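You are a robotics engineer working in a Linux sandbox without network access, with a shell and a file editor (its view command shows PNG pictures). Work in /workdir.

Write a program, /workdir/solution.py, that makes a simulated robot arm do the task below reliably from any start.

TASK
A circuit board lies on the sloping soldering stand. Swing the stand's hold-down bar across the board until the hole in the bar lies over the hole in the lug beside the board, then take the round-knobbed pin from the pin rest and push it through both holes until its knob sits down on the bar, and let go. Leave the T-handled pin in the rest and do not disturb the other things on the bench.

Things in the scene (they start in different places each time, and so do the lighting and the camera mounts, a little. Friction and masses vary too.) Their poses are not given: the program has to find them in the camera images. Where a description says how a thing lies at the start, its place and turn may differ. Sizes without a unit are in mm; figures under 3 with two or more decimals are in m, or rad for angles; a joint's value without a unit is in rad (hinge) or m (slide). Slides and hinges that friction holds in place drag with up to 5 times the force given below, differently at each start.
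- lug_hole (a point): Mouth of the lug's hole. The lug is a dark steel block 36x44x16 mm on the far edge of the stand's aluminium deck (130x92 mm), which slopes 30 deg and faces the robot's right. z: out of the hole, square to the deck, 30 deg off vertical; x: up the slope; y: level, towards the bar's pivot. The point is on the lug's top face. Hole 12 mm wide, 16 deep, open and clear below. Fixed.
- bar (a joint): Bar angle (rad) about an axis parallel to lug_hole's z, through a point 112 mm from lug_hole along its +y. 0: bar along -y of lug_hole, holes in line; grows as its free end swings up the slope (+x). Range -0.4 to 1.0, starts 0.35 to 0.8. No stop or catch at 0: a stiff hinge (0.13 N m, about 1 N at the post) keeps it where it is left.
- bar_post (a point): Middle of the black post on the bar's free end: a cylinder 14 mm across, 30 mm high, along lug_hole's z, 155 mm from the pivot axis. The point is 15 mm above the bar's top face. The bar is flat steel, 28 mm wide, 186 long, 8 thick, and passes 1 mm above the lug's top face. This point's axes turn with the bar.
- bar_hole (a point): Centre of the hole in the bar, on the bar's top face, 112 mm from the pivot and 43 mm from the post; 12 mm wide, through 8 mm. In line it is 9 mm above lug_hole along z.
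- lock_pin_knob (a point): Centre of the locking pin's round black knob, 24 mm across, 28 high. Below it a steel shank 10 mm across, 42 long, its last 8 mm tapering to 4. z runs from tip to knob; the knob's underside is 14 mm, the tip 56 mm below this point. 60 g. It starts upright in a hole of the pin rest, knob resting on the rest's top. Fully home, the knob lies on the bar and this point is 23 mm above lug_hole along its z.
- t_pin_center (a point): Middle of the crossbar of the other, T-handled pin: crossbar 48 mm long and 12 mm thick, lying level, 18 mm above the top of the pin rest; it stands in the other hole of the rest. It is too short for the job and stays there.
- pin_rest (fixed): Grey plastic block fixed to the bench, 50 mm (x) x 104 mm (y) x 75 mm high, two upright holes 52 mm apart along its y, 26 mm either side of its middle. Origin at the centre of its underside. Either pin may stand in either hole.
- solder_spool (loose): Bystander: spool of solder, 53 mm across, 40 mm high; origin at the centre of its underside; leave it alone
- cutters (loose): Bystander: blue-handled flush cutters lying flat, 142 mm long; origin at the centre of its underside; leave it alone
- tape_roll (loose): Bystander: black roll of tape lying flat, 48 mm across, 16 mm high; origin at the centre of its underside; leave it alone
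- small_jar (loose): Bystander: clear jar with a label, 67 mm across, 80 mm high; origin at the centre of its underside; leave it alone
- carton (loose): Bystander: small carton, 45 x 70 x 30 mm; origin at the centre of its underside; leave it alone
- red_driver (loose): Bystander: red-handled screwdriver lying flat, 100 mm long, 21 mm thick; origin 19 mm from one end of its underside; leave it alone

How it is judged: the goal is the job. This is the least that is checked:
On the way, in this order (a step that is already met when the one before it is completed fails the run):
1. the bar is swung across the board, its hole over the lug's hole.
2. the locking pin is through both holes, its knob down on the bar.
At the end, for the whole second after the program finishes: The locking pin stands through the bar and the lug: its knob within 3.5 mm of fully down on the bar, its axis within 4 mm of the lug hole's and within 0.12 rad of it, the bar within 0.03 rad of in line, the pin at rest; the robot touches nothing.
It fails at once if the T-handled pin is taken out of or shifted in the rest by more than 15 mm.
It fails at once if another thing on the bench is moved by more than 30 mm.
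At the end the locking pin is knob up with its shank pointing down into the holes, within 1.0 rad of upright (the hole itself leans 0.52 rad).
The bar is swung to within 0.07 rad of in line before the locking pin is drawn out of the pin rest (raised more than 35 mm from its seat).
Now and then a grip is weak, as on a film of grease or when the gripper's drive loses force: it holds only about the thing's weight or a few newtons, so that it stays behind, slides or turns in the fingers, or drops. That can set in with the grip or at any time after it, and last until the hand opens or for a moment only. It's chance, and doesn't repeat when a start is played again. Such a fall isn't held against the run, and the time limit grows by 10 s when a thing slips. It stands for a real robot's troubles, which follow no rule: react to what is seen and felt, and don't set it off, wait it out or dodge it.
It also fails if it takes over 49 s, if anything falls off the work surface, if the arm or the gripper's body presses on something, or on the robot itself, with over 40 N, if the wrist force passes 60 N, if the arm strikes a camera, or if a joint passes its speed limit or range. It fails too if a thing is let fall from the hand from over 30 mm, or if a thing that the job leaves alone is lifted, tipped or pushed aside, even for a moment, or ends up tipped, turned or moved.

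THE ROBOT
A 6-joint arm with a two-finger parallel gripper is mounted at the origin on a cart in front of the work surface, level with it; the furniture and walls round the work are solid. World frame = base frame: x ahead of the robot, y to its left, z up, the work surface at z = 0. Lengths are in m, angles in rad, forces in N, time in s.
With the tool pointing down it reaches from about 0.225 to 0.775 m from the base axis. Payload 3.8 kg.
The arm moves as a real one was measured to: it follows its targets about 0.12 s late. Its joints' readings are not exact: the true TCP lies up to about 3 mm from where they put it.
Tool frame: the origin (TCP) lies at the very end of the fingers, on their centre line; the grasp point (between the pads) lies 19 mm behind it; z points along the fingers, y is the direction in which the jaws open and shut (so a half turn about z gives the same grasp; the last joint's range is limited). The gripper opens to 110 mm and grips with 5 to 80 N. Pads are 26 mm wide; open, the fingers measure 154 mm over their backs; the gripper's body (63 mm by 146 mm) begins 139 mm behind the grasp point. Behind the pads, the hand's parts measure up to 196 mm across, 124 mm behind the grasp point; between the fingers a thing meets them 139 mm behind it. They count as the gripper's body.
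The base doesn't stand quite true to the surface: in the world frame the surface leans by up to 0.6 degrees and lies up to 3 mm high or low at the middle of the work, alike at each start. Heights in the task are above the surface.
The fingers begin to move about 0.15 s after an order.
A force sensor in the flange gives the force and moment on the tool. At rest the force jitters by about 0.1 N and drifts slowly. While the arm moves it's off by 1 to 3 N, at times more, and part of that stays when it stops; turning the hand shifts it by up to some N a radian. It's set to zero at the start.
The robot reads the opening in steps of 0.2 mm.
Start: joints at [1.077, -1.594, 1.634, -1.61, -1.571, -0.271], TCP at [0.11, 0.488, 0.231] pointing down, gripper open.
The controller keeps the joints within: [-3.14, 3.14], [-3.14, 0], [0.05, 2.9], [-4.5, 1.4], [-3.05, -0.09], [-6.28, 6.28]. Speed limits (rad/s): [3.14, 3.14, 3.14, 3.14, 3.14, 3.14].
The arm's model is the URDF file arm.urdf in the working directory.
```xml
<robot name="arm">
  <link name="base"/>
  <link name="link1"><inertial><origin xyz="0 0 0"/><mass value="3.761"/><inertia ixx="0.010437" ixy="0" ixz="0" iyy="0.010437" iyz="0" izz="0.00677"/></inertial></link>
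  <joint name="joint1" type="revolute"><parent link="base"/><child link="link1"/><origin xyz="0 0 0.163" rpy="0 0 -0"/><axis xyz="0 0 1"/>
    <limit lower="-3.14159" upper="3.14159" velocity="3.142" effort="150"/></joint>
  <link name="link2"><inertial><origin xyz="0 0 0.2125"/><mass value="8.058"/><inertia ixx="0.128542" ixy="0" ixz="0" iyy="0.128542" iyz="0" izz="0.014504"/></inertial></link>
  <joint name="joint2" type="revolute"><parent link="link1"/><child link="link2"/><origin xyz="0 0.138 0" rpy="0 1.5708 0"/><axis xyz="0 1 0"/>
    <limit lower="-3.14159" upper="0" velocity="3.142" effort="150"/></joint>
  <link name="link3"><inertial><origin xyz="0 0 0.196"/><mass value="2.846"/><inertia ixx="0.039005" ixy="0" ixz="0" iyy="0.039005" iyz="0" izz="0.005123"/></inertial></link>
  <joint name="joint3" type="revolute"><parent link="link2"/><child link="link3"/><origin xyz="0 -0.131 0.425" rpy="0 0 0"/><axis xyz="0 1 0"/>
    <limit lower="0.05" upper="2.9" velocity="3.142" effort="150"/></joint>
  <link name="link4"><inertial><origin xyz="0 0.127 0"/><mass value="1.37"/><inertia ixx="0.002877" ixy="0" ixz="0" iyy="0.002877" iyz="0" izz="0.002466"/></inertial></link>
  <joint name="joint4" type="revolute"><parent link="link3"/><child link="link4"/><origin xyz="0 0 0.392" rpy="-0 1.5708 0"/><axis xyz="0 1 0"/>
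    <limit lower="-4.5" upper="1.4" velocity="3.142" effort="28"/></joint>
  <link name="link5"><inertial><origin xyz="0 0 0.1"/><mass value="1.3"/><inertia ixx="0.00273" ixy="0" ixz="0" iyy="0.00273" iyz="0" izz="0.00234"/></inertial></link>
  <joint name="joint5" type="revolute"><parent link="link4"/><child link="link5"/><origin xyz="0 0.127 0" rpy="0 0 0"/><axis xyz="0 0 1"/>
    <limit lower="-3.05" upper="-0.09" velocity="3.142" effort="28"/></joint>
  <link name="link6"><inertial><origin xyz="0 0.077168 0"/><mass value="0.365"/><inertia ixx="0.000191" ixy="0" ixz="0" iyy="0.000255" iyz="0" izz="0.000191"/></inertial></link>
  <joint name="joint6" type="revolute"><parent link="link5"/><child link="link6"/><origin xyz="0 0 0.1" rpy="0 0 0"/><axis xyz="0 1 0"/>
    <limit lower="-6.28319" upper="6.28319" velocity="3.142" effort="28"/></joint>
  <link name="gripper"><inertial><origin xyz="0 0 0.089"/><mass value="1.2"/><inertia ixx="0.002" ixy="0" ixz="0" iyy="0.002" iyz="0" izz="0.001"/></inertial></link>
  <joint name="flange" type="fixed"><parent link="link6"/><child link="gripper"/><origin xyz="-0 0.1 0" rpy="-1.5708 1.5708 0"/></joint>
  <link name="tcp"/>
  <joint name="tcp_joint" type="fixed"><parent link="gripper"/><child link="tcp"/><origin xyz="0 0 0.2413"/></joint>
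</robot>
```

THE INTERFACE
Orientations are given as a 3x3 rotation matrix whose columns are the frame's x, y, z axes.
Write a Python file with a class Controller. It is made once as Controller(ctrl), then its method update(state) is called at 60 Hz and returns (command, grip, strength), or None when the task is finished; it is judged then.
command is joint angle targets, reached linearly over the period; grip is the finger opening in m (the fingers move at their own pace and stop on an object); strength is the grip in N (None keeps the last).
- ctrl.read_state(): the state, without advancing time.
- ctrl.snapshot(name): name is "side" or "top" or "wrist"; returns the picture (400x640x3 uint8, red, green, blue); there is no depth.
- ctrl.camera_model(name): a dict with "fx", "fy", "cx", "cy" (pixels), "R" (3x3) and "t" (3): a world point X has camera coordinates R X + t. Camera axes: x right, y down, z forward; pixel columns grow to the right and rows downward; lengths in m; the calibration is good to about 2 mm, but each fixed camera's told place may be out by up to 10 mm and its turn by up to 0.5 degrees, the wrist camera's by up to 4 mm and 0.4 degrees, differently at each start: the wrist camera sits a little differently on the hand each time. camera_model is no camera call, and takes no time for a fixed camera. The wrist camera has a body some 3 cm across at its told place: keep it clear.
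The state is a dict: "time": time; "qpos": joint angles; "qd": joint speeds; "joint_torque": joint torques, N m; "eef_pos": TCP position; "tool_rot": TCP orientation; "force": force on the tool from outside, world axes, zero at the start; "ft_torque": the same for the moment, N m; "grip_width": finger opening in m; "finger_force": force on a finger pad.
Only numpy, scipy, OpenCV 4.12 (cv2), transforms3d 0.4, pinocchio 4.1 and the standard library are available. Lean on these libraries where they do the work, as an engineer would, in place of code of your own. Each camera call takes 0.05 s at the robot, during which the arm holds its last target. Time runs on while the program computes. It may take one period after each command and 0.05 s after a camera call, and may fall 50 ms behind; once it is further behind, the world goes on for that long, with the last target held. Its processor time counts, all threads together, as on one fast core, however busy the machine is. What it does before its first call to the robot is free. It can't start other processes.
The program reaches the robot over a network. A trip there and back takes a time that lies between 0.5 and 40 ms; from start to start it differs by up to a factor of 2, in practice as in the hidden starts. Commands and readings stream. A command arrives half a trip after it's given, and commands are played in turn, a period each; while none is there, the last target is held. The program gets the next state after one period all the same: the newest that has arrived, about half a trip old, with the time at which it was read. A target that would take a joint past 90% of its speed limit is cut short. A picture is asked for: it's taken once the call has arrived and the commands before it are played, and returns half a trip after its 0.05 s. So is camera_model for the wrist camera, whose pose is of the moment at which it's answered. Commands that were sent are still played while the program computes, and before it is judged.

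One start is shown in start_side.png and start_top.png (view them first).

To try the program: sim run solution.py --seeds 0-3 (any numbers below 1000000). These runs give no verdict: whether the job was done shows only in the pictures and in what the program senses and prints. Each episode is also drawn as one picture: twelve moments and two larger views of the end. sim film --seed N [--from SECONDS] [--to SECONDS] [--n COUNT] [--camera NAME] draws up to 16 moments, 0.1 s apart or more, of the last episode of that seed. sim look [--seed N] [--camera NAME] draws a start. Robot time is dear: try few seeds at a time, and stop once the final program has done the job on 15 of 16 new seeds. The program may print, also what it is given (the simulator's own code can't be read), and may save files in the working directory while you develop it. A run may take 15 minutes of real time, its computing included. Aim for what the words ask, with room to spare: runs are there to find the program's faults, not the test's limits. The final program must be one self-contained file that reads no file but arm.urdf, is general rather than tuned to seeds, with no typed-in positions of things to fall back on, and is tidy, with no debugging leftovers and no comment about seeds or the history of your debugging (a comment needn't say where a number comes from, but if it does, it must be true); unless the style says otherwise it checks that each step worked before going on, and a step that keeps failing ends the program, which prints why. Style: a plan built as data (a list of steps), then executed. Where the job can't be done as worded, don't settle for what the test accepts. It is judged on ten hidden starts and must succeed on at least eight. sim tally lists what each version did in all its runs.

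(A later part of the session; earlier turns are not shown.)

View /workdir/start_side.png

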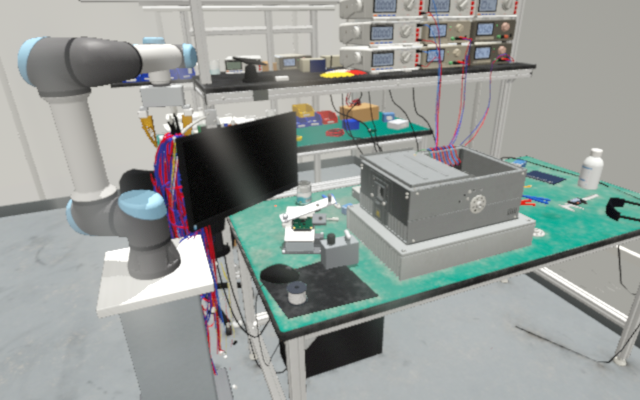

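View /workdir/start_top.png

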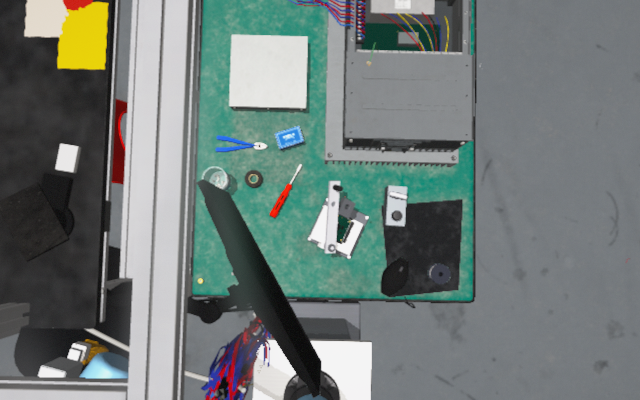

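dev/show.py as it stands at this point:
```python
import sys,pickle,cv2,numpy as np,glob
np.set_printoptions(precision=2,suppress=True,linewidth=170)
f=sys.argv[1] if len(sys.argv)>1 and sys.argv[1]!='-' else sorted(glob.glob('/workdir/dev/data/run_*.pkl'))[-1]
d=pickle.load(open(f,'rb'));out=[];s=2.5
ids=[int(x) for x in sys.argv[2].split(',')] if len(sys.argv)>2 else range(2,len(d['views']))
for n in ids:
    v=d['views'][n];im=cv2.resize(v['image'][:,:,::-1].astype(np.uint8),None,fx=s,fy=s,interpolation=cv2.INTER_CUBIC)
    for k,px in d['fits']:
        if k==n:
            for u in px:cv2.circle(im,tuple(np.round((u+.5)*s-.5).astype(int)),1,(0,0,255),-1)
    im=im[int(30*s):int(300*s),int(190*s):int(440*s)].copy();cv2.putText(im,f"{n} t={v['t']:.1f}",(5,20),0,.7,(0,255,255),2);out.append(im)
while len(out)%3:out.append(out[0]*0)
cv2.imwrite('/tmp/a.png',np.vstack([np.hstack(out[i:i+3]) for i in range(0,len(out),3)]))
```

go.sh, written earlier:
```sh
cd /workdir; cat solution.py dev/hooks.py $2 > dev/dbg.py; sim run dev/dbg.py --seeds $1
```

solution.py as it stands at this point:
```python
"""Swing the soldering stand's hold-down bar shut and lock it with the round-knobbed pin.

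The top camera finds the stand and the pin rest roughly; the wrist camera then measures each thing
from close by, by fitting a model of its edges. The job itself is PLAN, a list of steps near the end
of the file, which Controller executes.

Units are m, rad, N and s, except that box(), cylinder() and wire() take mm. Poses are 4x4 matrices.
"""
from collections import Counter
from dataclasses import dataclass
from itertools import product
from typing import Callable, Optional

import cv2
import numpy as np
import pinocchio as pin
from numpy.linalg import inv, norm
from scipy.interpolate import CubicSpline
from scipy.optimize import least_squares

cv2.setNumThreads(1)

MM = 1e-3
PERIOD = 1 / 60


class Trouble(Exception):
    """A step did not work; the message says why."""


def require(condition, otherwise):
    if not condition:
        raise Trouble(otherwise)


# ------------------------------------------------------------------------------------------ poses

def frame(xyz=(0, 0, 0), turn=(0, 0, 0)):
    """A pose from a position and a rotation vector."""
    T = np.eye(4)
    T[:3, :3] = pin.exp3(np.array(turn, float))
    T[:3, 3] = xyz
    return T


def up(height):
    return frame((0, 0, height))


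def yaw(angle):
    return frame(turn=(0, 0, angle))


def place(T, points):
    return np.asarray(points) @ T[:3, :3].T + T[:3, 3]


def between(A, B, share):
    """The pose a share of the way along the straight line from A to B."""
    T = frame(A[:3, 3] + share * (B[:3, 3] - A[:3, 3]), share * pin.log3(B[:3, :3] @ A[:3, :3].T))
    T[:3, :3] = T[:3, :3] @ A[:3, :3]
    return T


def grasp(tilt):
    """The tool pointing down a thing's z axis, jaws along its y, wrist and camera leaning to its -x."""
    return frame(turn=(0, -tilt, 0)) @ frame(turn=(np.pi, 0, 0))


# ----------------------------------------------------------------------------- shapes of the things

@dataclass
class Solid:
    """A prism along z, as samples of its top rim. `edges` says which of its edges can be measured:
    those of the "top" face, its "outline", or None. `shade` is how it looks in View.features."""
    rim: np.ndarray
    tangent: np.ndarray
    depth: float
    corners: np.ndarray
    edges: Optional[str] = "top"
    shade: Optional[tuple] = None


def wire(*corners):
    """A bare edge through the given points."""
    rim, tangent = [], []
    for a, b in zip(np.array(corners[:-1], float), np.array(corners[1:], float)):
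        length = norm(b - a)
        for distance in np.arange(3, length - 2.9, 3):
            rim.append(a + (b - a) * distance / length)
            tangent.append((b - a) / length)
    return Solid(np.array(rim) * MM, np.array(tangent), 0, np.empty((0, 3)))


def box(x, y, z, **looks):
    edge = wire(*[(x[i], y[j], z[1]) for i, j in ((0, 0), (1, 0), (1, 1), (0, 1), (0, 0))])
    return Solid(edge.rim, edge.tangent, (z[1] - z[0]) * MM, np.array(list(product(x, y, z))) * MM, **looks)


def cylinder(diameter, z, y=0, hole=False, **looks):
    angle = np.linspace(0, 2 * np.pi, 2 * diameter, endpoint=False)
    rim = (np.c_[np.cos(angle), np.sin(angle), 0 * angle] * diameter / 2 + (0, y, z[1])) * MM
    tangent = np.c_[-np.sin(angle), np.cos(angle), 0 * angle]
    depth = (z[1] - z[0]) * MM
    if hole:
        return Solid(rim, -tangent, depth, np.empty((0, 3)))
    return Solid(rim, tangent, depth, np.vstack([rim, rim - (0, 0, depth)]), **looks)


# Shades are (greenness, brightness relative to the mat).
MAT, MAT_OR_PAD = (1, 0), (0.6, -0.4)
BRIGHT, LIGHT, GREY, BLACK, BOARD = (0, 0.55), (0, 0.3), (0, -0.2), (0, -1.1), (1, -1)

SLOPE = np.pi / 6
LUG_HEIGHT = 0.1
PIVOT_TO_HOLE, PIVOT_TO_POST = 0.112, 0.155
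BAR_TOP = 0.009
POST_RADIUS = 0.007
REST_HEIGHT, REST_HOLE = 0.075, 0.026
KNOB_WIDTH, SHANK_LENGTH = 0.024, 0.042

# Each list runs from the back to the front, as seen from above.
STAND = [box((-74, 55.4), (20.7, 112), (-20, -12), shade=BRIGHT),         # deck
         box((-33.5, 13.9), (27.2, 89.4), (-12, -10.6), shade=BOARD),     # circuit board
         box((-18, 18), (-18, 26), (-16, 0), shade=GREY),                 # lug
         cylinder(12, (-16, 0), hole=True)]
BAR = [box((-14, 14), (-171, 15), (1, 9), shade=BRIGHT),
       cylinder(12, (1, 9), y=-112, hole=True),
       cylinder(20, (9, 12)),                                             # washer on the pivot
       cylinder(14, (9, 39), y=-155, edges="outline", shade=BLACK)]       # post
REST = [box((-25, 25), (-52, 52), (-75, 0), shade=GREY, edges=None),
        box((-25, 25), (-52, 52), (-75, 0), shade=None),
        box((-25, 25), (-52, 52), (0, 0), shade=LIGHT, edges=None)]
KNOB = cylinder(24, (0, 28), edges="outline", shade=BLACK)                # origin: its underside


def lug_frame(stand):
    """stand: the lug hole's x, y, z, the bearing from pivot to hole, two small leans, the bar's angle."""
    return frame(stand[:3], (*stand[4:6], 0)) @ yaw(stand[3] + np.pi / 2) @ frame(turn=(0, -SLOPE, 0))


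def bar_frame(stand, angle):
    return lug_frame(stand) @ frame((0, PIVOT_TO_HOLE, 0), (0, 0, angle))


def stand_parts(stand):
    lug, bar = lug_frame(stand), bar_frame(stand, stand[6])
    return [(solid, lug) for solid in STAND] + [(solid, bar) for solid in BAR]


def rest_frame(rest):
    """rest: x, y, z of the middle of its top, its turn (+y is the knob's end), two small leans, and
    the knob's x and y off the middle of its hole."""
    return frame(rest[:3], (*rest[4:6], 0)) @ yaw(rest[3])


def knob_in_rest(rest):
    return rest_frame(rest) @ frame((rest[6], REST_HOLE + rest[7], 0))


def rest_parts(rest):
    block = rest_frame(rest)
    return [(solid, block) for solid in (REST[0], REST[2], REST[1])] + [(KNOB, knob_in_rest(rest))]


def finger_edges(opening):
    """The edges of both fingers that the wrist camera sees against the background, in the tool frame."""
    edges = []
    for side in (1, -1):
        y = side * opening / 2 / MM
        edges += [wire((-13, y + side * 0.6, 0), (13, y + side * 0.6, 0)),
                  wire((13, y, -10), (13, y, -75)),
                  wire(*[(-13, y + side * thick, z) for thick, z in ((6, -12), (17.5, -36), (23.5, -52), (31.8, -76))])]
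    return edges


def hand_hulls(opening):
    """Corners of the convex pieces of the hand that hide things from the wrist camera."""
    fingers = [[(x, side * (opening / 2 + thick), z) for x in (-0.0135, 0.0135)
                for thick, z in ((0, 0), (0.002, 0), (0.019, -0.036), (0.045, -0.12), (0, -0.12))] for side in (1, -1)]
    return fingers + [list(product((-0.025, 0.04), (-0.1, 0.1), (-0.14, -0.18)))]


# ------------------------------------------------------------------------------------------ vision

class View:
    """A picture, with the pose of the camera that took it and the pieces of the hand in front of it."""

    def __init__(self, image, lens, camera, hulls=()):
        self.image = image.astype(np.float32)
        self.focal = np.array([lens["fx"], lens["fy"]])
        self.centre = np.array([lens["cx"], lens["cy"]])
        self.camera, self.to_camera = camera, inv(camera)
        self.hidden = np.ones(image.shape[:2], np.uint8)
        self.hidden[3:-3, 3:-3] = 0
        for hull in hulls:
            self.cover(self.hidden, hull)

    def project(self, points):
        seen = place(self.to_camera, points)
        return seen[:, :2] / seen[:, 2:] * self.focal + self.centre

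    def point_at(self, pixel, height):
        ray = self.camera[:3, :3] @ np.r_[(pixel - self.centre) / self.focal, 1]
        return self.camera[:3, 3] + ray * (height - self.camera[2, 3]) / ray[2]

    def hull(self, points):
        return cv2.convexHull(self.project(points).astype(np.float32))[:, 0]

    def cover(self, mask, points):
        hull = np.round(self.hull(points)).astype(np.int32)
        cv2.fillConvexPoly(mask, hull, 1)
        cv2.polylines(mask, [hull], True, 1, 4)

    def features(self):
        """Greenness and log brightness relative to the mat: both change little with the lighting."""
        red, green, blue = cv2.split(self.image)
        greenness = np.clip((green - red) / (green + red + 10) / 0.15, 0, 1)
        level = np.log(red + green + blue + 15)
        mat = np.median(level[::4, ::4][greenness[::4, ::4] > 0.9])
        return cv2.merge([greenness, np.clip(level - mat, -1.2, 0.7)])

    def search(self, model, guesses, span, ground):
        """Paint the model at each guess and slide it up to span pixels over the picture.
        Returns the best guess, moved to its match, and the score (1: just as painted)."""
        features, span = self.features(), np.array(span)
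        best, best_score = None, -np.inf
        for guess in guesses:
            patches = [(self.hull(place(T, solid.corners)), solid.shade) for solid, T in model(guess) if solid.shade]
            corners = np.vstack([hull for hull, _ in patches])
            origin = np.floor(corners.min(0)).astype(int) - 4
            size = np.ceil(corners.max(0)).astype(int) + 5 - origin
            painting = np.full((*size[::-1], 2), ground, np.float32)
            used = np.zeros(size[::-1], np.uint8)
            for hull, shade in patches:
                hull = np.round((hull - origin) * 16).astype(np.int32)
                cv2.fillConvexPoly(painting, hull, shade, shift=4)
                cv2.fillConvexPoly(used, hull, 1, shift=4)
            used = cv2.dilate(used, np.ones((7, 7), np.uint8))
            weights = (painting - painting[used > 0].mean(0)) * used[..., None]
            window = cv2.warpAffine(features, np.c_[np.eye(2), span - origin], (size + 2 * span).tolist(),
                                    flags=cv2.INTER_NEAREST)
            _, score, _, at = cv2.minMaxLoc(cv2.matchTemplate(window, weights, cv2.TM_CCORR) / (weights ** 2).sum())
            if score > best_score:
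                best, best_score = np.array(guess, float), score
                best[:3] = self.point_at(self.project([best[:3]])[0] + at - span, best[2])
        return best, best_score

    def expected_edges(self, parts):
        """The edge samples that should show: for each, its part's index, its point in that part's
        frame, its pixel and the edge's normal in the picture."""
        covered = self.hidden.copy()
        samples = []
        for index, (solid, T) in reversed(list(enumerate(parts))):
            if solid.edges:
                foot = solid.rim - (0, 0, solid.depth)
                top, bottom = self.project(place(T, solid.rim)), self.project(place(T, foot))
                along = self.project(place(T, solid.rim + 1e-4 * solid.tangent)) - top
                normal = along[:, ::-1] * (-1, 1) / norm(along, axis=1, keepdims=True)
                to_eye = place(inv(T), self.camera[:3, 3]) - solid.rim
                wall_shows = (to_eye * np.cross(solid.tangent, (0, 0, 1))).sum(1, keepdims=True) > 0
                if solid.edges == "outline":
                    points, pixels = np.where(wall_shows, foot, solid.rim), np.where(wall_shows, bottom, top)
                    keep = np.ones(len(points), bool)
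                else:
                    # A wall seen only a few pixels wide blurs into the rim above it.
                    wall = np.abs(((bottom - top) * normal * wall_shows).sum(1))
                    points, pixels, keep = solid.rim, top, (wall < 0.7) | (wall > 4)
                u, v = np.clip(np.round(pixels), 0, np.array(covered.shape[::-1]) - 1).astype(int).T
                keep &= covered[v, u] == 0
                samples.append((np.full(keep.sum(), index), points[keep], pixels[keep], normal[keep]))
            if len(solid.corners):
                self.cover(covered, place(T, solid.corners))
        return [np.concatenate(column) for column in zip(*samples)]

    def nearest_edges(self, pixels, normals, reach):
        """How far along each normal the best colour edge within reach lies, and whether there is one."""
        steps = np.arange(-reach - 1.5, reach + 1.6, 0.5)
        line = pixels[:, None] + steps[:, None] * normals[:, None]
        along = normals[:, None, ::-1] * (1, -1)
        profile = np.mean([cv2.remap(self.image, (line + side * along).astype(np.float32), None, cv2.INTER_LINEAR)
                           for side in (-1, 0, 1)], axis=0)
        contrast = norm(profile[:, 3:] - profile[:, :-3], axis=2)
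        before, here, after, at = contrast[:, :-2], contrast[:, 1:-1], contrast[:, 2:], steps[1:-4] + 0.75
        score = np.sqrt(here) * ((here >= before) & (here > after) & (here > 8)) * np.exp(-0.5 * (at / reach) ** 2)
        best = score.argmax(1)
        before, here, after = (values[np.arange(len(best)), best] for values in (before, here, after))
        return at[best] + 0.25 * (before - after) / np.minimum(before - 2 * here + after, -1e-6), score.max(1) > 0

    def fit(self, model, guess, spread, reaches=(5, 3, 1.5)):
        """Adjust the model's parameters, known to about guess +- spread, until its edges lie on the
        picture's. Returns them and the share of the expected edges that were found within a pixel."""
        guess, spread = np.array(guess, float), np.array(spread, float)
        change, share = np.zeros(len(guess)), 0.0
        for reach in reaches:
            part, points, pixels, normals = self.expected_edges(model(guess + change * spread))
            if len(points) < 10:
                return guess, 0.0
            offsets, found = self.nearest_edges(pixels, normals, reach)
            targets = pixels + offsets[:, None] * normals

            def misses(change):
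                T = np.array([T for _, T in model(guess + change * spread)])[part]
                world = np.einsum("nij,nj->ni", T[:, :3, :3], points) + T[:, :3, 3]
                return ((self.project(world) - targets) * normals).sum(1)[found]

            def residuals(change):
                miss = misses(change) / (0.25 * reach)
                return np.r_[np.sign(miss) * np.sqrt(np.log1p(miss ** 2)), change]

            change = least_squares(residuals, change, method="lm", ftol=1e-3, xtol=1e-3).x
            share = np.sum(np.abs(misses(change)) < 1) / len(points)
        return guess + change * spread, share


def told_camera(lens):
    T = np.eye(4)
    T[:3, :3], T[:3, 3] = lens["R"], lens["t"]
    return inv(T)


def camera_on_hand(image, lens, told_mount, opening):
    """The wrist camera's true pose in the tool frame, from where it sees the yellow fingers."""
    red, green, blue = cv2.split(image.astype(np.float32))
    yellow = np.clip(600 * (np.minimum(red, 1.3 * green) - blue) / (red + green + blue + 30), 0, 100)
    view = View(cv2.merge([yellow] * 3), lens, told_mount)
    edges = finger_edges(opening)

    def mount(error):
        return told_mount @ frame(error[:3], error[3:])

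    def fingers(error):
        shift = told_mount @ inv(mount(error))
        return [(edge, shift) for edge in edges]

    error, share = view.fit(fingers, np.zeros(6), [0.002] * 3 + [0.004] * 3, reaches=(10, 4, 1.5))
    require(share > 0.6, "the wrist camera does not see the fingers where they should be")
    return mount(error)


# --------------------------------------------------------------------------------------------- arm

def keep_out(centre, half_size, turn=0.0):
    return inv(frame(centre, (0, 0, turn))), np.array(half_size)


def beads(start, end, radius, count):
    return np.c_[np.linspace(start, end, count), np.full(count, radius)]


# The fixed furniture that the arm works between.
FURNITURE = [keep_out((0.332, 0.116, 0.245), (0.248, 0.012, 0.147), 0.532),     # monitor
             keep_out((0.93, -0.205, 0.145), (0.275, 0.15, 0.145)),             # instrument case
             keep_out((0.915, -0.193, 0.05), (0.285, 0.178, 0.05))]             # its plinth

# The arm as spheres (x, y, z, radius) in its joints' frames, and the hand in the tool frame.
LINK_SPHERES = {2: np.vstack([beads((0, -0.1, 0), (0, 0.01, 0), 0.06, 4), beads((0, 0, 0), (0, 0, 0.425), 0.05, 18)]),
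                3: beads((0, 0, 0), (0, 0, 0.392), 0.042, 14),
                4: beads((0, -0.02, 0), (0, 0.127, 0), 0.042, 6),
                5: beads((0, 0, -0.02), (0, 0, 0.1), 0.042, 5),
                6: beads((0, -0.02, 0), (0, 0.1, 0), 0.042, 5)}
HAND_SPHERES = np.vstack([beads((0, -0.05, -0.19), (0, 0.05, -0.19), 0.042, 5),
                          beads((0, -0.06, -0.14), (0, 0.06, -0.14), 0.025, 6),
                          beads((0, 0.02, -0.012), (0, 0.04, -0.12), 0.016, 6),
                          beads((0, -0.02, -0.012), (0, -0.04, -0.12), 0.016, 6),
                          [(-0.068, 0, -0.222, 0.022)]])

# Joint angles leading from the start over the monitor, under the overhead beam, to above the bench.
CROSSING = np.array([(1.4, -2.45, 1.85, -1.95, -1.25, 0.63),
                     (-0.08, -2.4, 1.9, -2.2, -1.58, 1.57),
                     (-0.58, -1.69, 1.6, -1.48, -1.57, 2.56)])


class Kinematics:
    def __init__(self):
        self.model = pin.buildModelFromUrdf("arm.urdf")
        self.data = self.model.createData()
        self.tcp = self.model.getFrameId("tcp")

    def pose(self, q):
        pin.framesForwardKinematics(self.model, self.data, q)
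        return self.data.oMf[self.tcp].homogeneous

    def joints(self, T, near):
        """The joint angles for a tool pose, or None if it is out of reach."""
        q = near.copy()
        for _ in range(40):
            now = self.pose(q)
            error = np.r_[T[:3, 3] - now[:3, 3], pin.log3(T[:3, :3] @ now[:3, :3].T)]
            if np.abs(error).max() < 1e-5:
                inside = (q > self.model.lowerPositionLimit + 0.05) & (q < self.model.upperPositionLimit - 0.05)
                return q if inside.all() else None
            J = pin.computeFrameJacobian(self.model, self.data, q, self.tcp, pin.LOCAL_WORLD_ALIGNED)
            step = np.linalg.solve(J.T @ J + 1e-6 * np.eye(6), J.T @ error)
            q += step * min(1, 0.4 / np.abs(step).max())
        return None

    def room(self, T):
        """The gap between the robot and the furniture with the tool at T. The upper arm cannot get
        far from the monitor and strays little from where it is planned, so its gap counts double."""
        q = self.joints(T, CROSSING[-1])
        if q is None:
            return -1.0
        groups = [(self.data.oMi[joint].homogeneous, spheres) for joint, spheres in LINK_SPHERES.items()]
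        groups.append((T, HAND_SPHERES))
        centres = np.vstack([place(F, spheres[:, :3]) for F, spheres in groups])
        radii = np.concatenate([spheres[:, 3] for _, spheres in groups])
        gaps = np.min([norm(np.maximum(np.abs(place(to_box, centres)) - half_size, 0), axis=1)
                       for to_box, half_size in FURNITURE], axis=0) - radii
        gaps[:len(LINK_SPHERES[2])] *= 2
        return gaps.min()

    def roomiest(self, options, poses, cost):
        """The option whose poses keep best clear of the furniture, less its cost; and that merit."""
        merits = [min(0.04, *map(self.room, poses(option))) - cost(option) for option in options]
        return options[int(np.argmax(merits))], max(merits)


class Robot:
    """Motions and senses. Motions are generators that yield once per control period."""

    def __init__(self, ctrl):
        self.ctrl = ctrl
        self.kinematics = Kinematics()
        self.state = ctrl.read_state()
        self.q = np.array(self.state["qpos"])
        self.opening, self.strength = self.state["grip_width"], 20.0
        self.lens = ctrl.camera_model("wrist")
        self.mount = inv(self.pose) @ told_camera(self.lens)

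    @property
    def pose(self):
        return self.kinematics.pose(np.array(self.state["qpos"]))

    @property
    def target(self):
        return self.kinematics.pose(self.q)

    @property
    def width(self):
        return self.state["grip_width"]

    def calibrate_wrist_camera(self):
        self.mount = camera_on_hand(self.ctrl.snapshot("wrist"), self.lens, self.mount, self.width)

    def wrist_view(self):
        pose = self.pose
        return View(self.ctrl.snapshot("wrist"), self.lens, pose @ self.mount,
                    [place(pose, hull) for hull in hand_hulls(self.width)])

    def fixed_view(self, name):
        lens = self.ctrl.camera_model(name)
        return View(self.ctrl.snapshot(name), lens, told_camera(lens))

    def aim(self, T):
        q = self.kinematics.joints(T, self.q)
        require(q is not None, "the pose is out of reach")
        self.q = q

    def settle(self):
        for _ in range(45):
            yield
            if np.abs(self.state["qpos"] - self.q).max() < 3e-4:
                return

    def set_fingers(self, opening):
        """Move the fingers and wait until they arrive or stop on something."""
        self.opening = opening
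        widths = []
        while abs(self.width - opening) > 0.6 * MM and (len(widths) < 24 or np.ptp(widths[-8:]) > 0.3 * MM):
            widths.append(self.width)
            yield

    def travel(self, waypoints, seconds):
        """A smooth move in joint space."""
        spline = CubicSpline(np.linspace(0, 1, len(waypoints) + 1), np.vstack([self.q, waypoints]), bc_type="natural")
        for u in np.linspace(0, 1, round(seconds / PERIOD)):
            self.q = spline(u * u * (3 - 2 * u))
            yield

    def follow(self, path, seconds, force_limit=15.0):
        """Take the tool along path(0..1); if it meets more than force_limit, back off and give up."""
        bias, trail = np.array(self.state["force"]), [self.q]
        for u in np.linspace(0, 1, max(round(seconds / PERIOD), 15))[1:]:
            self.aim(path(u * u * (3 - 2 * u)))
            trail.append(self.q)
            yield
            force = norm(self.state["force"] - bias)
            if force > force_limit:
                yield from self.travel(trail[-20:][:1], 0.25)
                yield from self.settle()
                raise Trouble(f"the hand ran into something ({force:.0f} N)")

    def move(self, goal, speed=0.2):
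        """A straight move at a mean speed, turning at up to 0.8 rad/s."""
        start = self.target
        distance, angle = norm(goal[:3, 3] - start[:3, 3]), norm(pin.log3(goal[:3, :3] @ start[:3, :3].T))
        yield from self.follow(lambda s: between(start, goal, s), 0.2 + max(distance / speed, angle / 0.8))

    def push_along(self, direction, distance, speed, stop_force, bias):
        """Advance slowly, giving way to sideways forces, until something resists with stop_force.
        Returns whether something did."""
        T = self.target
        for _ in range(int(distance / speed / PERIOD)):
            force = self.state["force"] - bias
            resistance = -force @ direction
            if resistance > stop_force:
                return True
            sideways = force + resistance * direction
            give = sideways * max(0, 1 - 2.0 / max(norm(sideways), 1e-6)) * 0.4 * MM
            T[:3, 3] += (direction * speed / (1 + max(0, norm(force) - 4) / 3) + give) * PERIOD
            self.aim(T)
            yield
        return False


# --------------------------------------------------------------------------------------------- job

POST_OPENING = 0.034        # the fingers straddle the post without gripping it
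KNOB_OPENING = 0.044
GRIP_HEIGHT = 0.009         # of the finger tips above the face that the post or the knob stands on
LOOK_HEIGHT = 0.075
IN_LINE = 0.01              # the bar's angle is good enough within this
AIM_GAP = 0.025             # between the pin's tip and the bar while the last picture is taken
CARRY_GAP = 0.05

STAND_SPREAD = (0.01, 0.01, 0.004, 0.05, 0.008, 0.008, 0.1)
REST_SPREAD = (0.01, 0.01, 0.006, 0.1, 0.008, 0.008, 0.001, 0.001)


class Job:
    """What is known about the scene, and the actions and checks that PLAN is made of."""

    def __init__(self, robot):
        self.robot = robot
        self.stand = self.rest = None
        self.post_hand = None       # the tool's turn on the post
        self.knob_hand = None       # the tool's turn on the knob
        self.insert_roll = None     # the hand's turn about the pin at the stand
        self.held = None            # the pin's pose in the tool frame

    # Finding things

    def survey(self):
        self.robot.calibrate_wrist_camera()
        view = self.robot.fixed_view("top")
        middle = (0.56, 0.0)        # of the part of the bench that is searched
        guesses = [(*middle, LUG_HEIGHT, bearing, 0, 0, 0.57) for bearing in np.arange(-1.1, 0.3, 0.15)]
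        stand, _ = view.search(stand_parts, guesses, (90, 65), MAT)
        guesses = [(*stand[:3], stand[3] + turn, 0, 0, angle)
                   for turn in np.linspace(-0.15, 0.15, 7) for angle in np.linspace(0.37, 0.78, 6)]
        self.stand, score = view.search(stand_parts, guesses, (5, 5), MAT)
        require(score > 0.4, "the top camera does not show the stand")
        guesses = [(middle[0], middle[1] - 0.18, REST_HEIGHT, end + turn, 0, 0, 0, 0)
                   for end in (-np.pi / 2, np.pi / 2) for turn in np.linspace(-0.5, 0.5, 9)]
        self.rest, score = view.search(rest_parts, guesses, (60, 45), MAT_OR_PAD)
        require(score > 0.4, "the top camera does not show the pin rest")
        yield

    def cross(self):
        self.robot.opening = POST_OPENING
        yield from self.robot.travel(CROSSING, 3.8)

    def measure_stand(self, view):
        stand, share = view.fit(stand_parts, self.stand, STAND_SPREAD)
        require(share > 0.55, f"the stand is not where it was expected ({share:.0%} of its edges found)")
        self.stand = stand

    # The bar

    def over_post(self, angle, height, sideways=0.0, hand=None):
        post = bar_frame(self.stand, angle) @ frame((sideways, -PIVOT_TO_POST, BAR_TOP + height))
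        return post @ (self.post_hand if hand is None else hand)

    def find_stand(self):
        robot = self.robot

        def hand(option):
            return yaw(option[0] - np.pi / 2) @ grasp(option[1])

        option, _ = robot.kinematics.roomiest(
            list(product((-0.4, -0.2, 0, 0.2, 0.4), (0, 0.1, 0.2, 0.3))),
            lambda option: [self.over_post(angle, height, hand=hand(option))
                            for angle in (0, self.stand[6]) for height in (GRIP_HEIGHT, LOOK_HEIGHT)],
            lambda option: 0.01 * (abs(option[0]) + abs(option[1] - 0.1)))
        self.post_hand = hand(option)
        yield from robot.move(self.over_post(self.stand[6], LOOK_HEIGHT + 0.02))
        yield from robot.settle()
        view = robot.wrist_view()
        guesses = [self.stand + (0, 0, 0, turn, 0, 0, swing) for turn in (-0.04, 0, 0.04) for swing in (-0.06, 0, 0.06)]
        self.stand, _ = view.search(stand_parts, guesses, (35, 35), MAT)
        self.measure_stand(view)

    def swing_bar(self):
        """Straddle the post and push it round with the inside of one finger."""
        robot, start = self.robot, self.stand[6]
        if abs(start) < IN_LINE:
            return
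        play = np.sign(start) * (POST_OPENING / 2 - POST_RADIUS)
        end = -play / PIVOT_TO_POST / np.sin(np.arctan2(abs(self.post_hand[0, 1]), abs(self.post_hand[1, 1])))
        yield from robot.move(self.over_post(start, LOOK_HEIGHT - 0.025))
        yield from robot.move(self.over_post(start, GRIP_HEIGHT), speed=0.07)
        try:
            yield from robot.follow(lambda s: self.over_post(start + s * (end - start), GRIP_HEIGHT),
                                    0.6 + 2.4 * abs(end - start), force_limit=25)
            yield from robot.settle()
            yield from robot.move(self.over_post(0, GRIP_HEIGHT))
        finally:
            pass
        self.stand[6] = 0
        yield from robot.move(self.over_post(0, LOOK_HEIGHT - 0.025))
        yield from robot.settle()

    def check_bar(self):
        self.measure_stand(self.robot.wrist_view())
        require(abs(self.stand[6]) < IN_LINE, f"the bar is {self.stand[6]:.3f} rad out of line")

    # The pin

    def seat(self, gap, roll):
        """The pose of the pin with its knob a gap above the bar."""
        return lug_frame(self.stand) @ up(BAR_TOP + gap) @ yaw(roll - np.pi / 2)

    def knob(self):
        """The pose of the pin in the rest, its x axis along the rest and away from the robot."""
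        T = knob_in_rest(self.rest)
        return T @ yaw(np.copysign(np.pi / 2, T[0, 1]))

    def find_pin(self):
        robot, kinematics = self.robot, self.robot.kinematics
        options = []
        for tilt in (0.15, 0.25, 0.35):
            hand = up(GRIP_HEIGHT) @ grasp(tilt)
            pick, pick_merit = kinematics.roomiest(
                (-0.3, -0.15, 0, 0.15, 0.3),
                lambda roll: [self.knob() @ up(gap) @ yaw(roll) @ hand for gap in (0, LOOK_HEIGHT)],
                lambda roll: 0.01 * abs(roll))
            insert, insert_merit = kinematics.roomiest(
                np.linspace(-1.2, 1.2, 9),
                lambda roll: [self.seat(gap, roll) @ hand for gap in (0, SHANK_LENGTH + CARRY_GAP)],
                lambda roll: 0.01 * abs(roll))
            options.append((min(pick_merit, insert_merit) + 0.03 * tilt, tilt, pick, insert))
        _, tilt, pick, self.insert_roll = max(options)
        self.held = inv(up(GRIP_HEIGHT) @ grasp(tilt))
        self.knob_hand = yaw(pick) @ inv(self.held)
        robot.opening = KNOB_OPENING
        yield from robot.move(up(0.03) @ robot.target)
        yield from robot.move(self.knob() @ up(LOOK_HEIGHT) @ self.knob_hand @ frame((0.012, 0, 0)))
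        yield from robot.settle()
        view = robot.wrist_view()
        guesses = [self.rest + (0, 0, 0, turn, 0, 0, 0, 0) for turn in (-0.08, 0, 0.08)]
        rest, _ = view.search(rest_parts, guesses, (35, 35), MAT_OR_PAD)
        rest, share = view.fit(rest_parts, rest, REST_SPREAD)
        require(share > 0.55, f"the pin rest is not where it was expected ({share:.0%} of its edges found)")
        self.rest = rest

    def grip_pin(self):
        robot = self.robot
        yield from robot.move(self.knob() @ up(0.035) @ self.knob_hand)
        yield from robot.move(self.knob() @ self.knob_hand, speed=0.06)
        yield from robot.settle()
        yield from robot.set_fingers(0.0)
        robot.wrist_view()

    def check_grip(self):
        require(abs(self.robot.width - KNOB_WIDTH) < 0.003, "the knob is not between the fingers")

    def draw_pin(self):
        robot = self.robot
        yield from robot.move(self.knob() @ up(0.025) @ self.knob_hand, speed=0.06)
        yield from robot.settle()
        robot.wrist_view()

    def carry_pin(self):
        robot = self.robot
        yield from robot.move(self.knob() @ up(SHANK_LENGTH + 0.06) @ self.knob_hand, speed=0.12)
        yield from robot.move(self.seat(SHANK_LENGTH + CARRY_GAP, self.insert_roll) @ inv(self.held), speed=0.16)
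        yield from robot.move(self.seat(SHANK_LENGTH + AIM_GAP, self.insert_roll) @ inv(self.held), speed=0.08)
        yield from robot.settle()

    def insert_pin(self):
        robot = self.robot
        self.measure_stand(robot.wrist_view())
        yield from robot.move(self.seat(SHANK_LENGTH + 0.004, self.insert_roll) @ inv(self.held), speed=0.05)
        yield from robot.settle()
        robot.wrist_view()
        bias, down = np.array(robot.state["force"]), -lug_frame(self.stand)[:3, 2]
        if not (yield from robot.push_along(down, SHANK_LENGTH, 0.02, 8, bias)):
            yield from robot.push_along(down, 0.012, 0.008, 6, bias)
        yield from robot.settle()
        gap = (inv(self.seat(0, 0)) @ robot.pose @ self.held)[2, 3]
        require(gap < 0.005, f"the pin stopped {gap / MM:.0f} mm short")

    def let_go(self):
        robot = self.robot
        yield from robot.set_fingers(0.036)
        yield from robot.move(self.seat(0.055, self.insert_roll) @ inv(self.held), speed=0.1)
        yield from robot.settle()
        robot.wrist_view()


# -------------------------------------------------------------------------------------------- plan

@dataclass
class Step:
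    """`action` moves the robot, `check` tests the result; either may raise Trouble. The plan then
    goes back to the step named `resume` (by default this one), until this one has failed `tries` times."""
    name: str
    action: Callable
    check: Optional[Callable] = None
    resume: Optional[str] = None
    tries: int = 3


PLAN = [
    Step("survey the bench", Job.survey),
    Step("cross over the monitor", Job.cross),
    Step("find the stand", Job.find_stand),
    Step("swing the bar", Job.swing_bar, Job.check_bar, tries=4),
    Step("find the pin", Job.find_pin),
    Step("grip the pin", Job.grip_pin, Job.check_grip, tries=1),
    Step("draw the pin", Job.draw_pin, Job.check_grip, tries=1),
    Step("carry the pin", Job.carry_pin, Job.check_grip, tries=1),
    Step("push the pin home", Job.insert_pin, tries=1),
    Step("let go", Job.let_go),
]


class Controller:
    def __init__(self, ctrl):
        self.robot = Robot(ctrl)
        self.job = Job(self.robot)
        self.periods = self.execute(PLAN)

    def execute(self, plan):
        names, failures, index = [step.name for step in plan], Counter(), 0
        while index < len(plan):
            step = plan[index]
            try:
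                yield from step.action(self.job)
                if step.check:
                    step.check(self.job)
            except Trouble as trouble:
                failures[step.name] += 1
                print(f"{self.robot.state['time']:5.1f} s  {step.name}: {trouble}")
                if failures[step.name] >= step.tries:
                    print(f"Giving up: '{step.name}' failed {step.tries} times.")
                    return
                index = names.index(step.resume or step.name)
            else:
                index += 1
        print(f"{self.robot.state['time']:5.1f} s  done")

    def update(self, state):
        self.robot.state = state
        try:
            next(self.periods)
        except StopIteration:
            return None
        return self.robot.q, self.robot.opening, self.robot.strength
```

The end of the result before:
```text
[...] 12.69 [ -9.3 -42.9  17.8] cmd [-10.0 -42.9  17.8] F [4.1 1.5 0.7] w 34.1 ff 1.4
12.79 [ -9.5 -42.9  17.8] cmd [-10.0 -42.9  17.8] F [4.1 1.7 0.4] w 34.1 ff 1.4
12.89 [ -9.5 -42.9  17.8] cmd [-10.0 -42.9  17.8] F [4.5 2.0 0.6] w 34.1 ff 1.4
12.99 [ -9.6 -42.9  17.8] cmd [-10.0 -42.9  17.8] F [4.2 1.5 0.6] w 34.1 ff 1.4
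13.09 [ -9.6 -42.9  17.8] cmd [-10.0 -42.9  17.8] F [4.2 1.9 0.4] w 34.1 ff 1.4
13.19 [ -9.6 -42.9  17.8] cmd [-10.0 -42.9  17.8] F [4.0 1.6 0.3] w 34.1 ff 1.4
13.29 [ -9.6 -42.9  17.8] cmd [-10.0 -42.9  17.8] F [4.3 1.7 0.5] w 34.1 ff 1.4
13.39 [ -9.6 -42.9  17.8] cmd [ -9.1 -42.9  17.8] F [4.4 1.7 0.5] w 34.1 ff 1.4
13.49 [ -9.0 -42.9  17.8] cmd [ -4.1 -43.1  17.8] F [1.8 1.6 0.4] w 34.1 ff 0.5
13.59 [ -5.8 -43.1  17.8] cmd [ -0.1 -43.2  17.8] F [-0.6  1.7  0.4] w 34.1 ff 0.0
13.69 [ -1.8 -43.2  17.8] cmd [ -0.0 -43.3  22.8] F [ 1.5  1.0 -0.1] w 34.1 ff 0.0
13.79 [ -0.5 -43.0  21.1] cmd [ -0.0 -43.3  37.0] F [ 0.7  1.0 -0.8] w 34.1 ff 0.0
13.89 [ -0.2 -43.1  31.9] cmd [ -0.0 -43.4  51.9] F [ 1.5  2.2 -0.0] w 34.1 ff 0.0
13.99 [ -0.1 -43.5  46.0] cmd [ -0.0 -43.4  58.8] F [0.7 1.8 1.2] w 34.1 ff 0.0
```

```bash
cd /workdir; python3 - <<'E'
s=open('solution.py').read()
a=s.index('    def swing_bar(self):');b=s.index('    # The pin\n')
s=s[:a]+'''    def straddle_post(self):
        self.hand_angle = self.stand[6]
        yield from self.robot.move(self.over_post(self.hand_angle, ABOVE_POST))
        yield from self.robot.move(self.over_post(self.hand_angle, GRIP_HEIGHT), speed=0.07)

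    def swing_bar(self):
        """Push the post round with the inside of one finger, allowing for what the last push fell short."""
        play = (POST_OPENING / 2 - POST_RADIUS) / abs(self.post_hand[0, 1]) / PIVOT_TO_POST
        start, end = self.hand_angle, -np.sign(self.stand[6]) * play - self.shortfall
        yield from self.robot.follow(lambda s: self.over_post(start + s * (end - start), GRIP_HEIGHT),
                                     0.4 + 2.4 * abs(end - start), force_limit=25)
        yield from self.robot.settle()
        self.hand_angle = end
        self.measure_stand(self.robot.wrist_view())
        self.shortfall += self.stand[6]

    def check_swing(self, tolerance=0.005):
        require(abs(self.stand[6]) < tolerance, f"the bar is {self.stand[6]:.3f} rad out of line")

    def leave_post(self):
        yield from self.robot.move(self.over_post(self.stand[6], GRIP_HEIGHT + 0.003))
        yield from self.robot.move(self.over_post(self.stand[6], ABOVE_POST))
        yield from self.robot.settle()

    def check_bar(self):
        self.measure_stand(self.robot.wrist_view())
        self.check_swing(tolerance=0.012)

'''+s[b:]
s=s.replace('''IN_LINE = 0.01              # the bar's angle is good enough within this
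''','''ABOVE_POST = 0.05
''')
s=s.replace('''        self.knob_hand = None ''','''        self.hand_angle = None      # where the hand is on the post's arc
        self.shortfall = 0.0        # how far the bar lags a push, as finger and arm give
        self.knob_hand = None ''')
s=s.replace('''    Step("swing the bar", Job.swing_bar, Job.check_bar, tries=4),
''','''    Step("straddle the post", Job.straddle_post, resume="find the stand"),
    Step("swing the bar", Job.swing_bar, Job.check_swing, tries=6),
    Step("leave the post", Job.leave_post, Job.check_bar, resume="straddle the post"),
''')
s=s.replace('''        stand, share = view.fit(stand_parts, self.stand, STAND_SPREAD)
''','''        stand, share = view.fit(stand_parts, self.stand * (1, 1, 1, 1, 0, 0, 1), STAND_SPREAD)
''')
s=s.replace('''        self.hand_angle = end
''','''        self.hand_angle, self.stand[6] = end, 0
''')
open('solution.py','w').write(s)
E
bash dev/go.sh 2; python3 dev/show.py
```

View /tmp/a.png

```text
seed 2: ran (26.73 s, 0.31 s of it while the program computed)
  peaks (forces smoothed over 0.04 s; joint_speed as a share of its limit): {'wrist_N': 14.46, 'joint_speed': 0.65}
  printed:
       t=0.0 view 0 fit fingers share 0.99 cpu 0.02 [0.0003, -0.0009, -0.0026, 0.0029, -0.0016, -0.0007] moved [0.3, -0.9, -2.6, 2.9, -1.6, -0.7]
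       view 1 search stand_parts 0.69 cpu 0.16 [0.559, -0.045, 0.1, -0.65, 0.0, 0.0, 0.57]
       view 1 search stand_parts 0.69 cpu 0.23 [0.559, -0.048, 0.1, -0.7, 0.0, 0.0, 0.616]
       view 1 search rest_parts 0.83 cpu 0.22 [0.537, -0.228, 0.075, -1.696, 0.0, 0.0, 0.0, 0.0]
       view 2 search stand_parts 0.74 cpu 0.18 [0.554, -0.049, 0.1, -0.66, 0.0, 0.0, 0.616]
       t=5.6 view 2 fit stand_parts share 0.95 cpu 0.02 [0.555, -0.0506, 0.1015, -0.6563, -0.0074, -0.0167, 0.62] moved [1.1, -1.6, 1.5, 3.7, -7.4, -16.7, 4.0]
       t=9.6 view 3 fit stand_parts share 0.93 cpu 0.02 [0.5535, -0.0502, 0.101, -0.6569, -0.0108, -0.0159, 0.0144] moved [-1.5, 0.4, -0.6, -0.6, -10.8, -15.9, 14.4]
      9.6 s  swing the bar: the bar is 0.014 rad out of line
       t=10.8 view 4 fit stand_parts share 0.93 cpu 0.03 [0.5535, -0.0501, 0.1007, -0.6562, -0.0102, -0.0141, -0.0036] moved [0.0, 0.1, -0.3, 0.7, -10.2, -14.1, -3.6]
       t=11.9 view 5 fit stand_parts share 0.93 cpu 0.02 [0.5536, -0.0502, 0.1013, -0.6568, -0.0108, -0.0166, -0.0043] moved [0.1, -0.1, 0.6, -0.6, -10.8, -16.6, -0.7]
       view 6 search rest_parts 0.84 cpu 0.05 [0.533, -0.232, 0.075, -1.616, 0.0, 0.0, 0.0, 0.0]
       t=13.7 view 6 fit rest_parts share 0.86 cpu 0.03 [0.5309, -0.2308, 0.0819, -1.6441, -0.0039, -0.0072, -0.0, -0.0017] moved [-2.5, 1.0, 6.9, -28.3, -3.9, -7.2, -0.0, -1.7]
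       t=19.6 view 9 fit stand_parts share 0.92 cpu 0.03 [0.5532, -0.0489, 0.1015, -0.6552, -0.0052, -0.0134, -0.0017] moved [-0.5, 1.3, 0.2, 1.6, -5.2, -13.4, 2.6]
     25.4 s  done
       log dev/data/run_218718926.pkl
seed 2 drawn, picture: /workdir/pics/film_6_2.png
1 run
```

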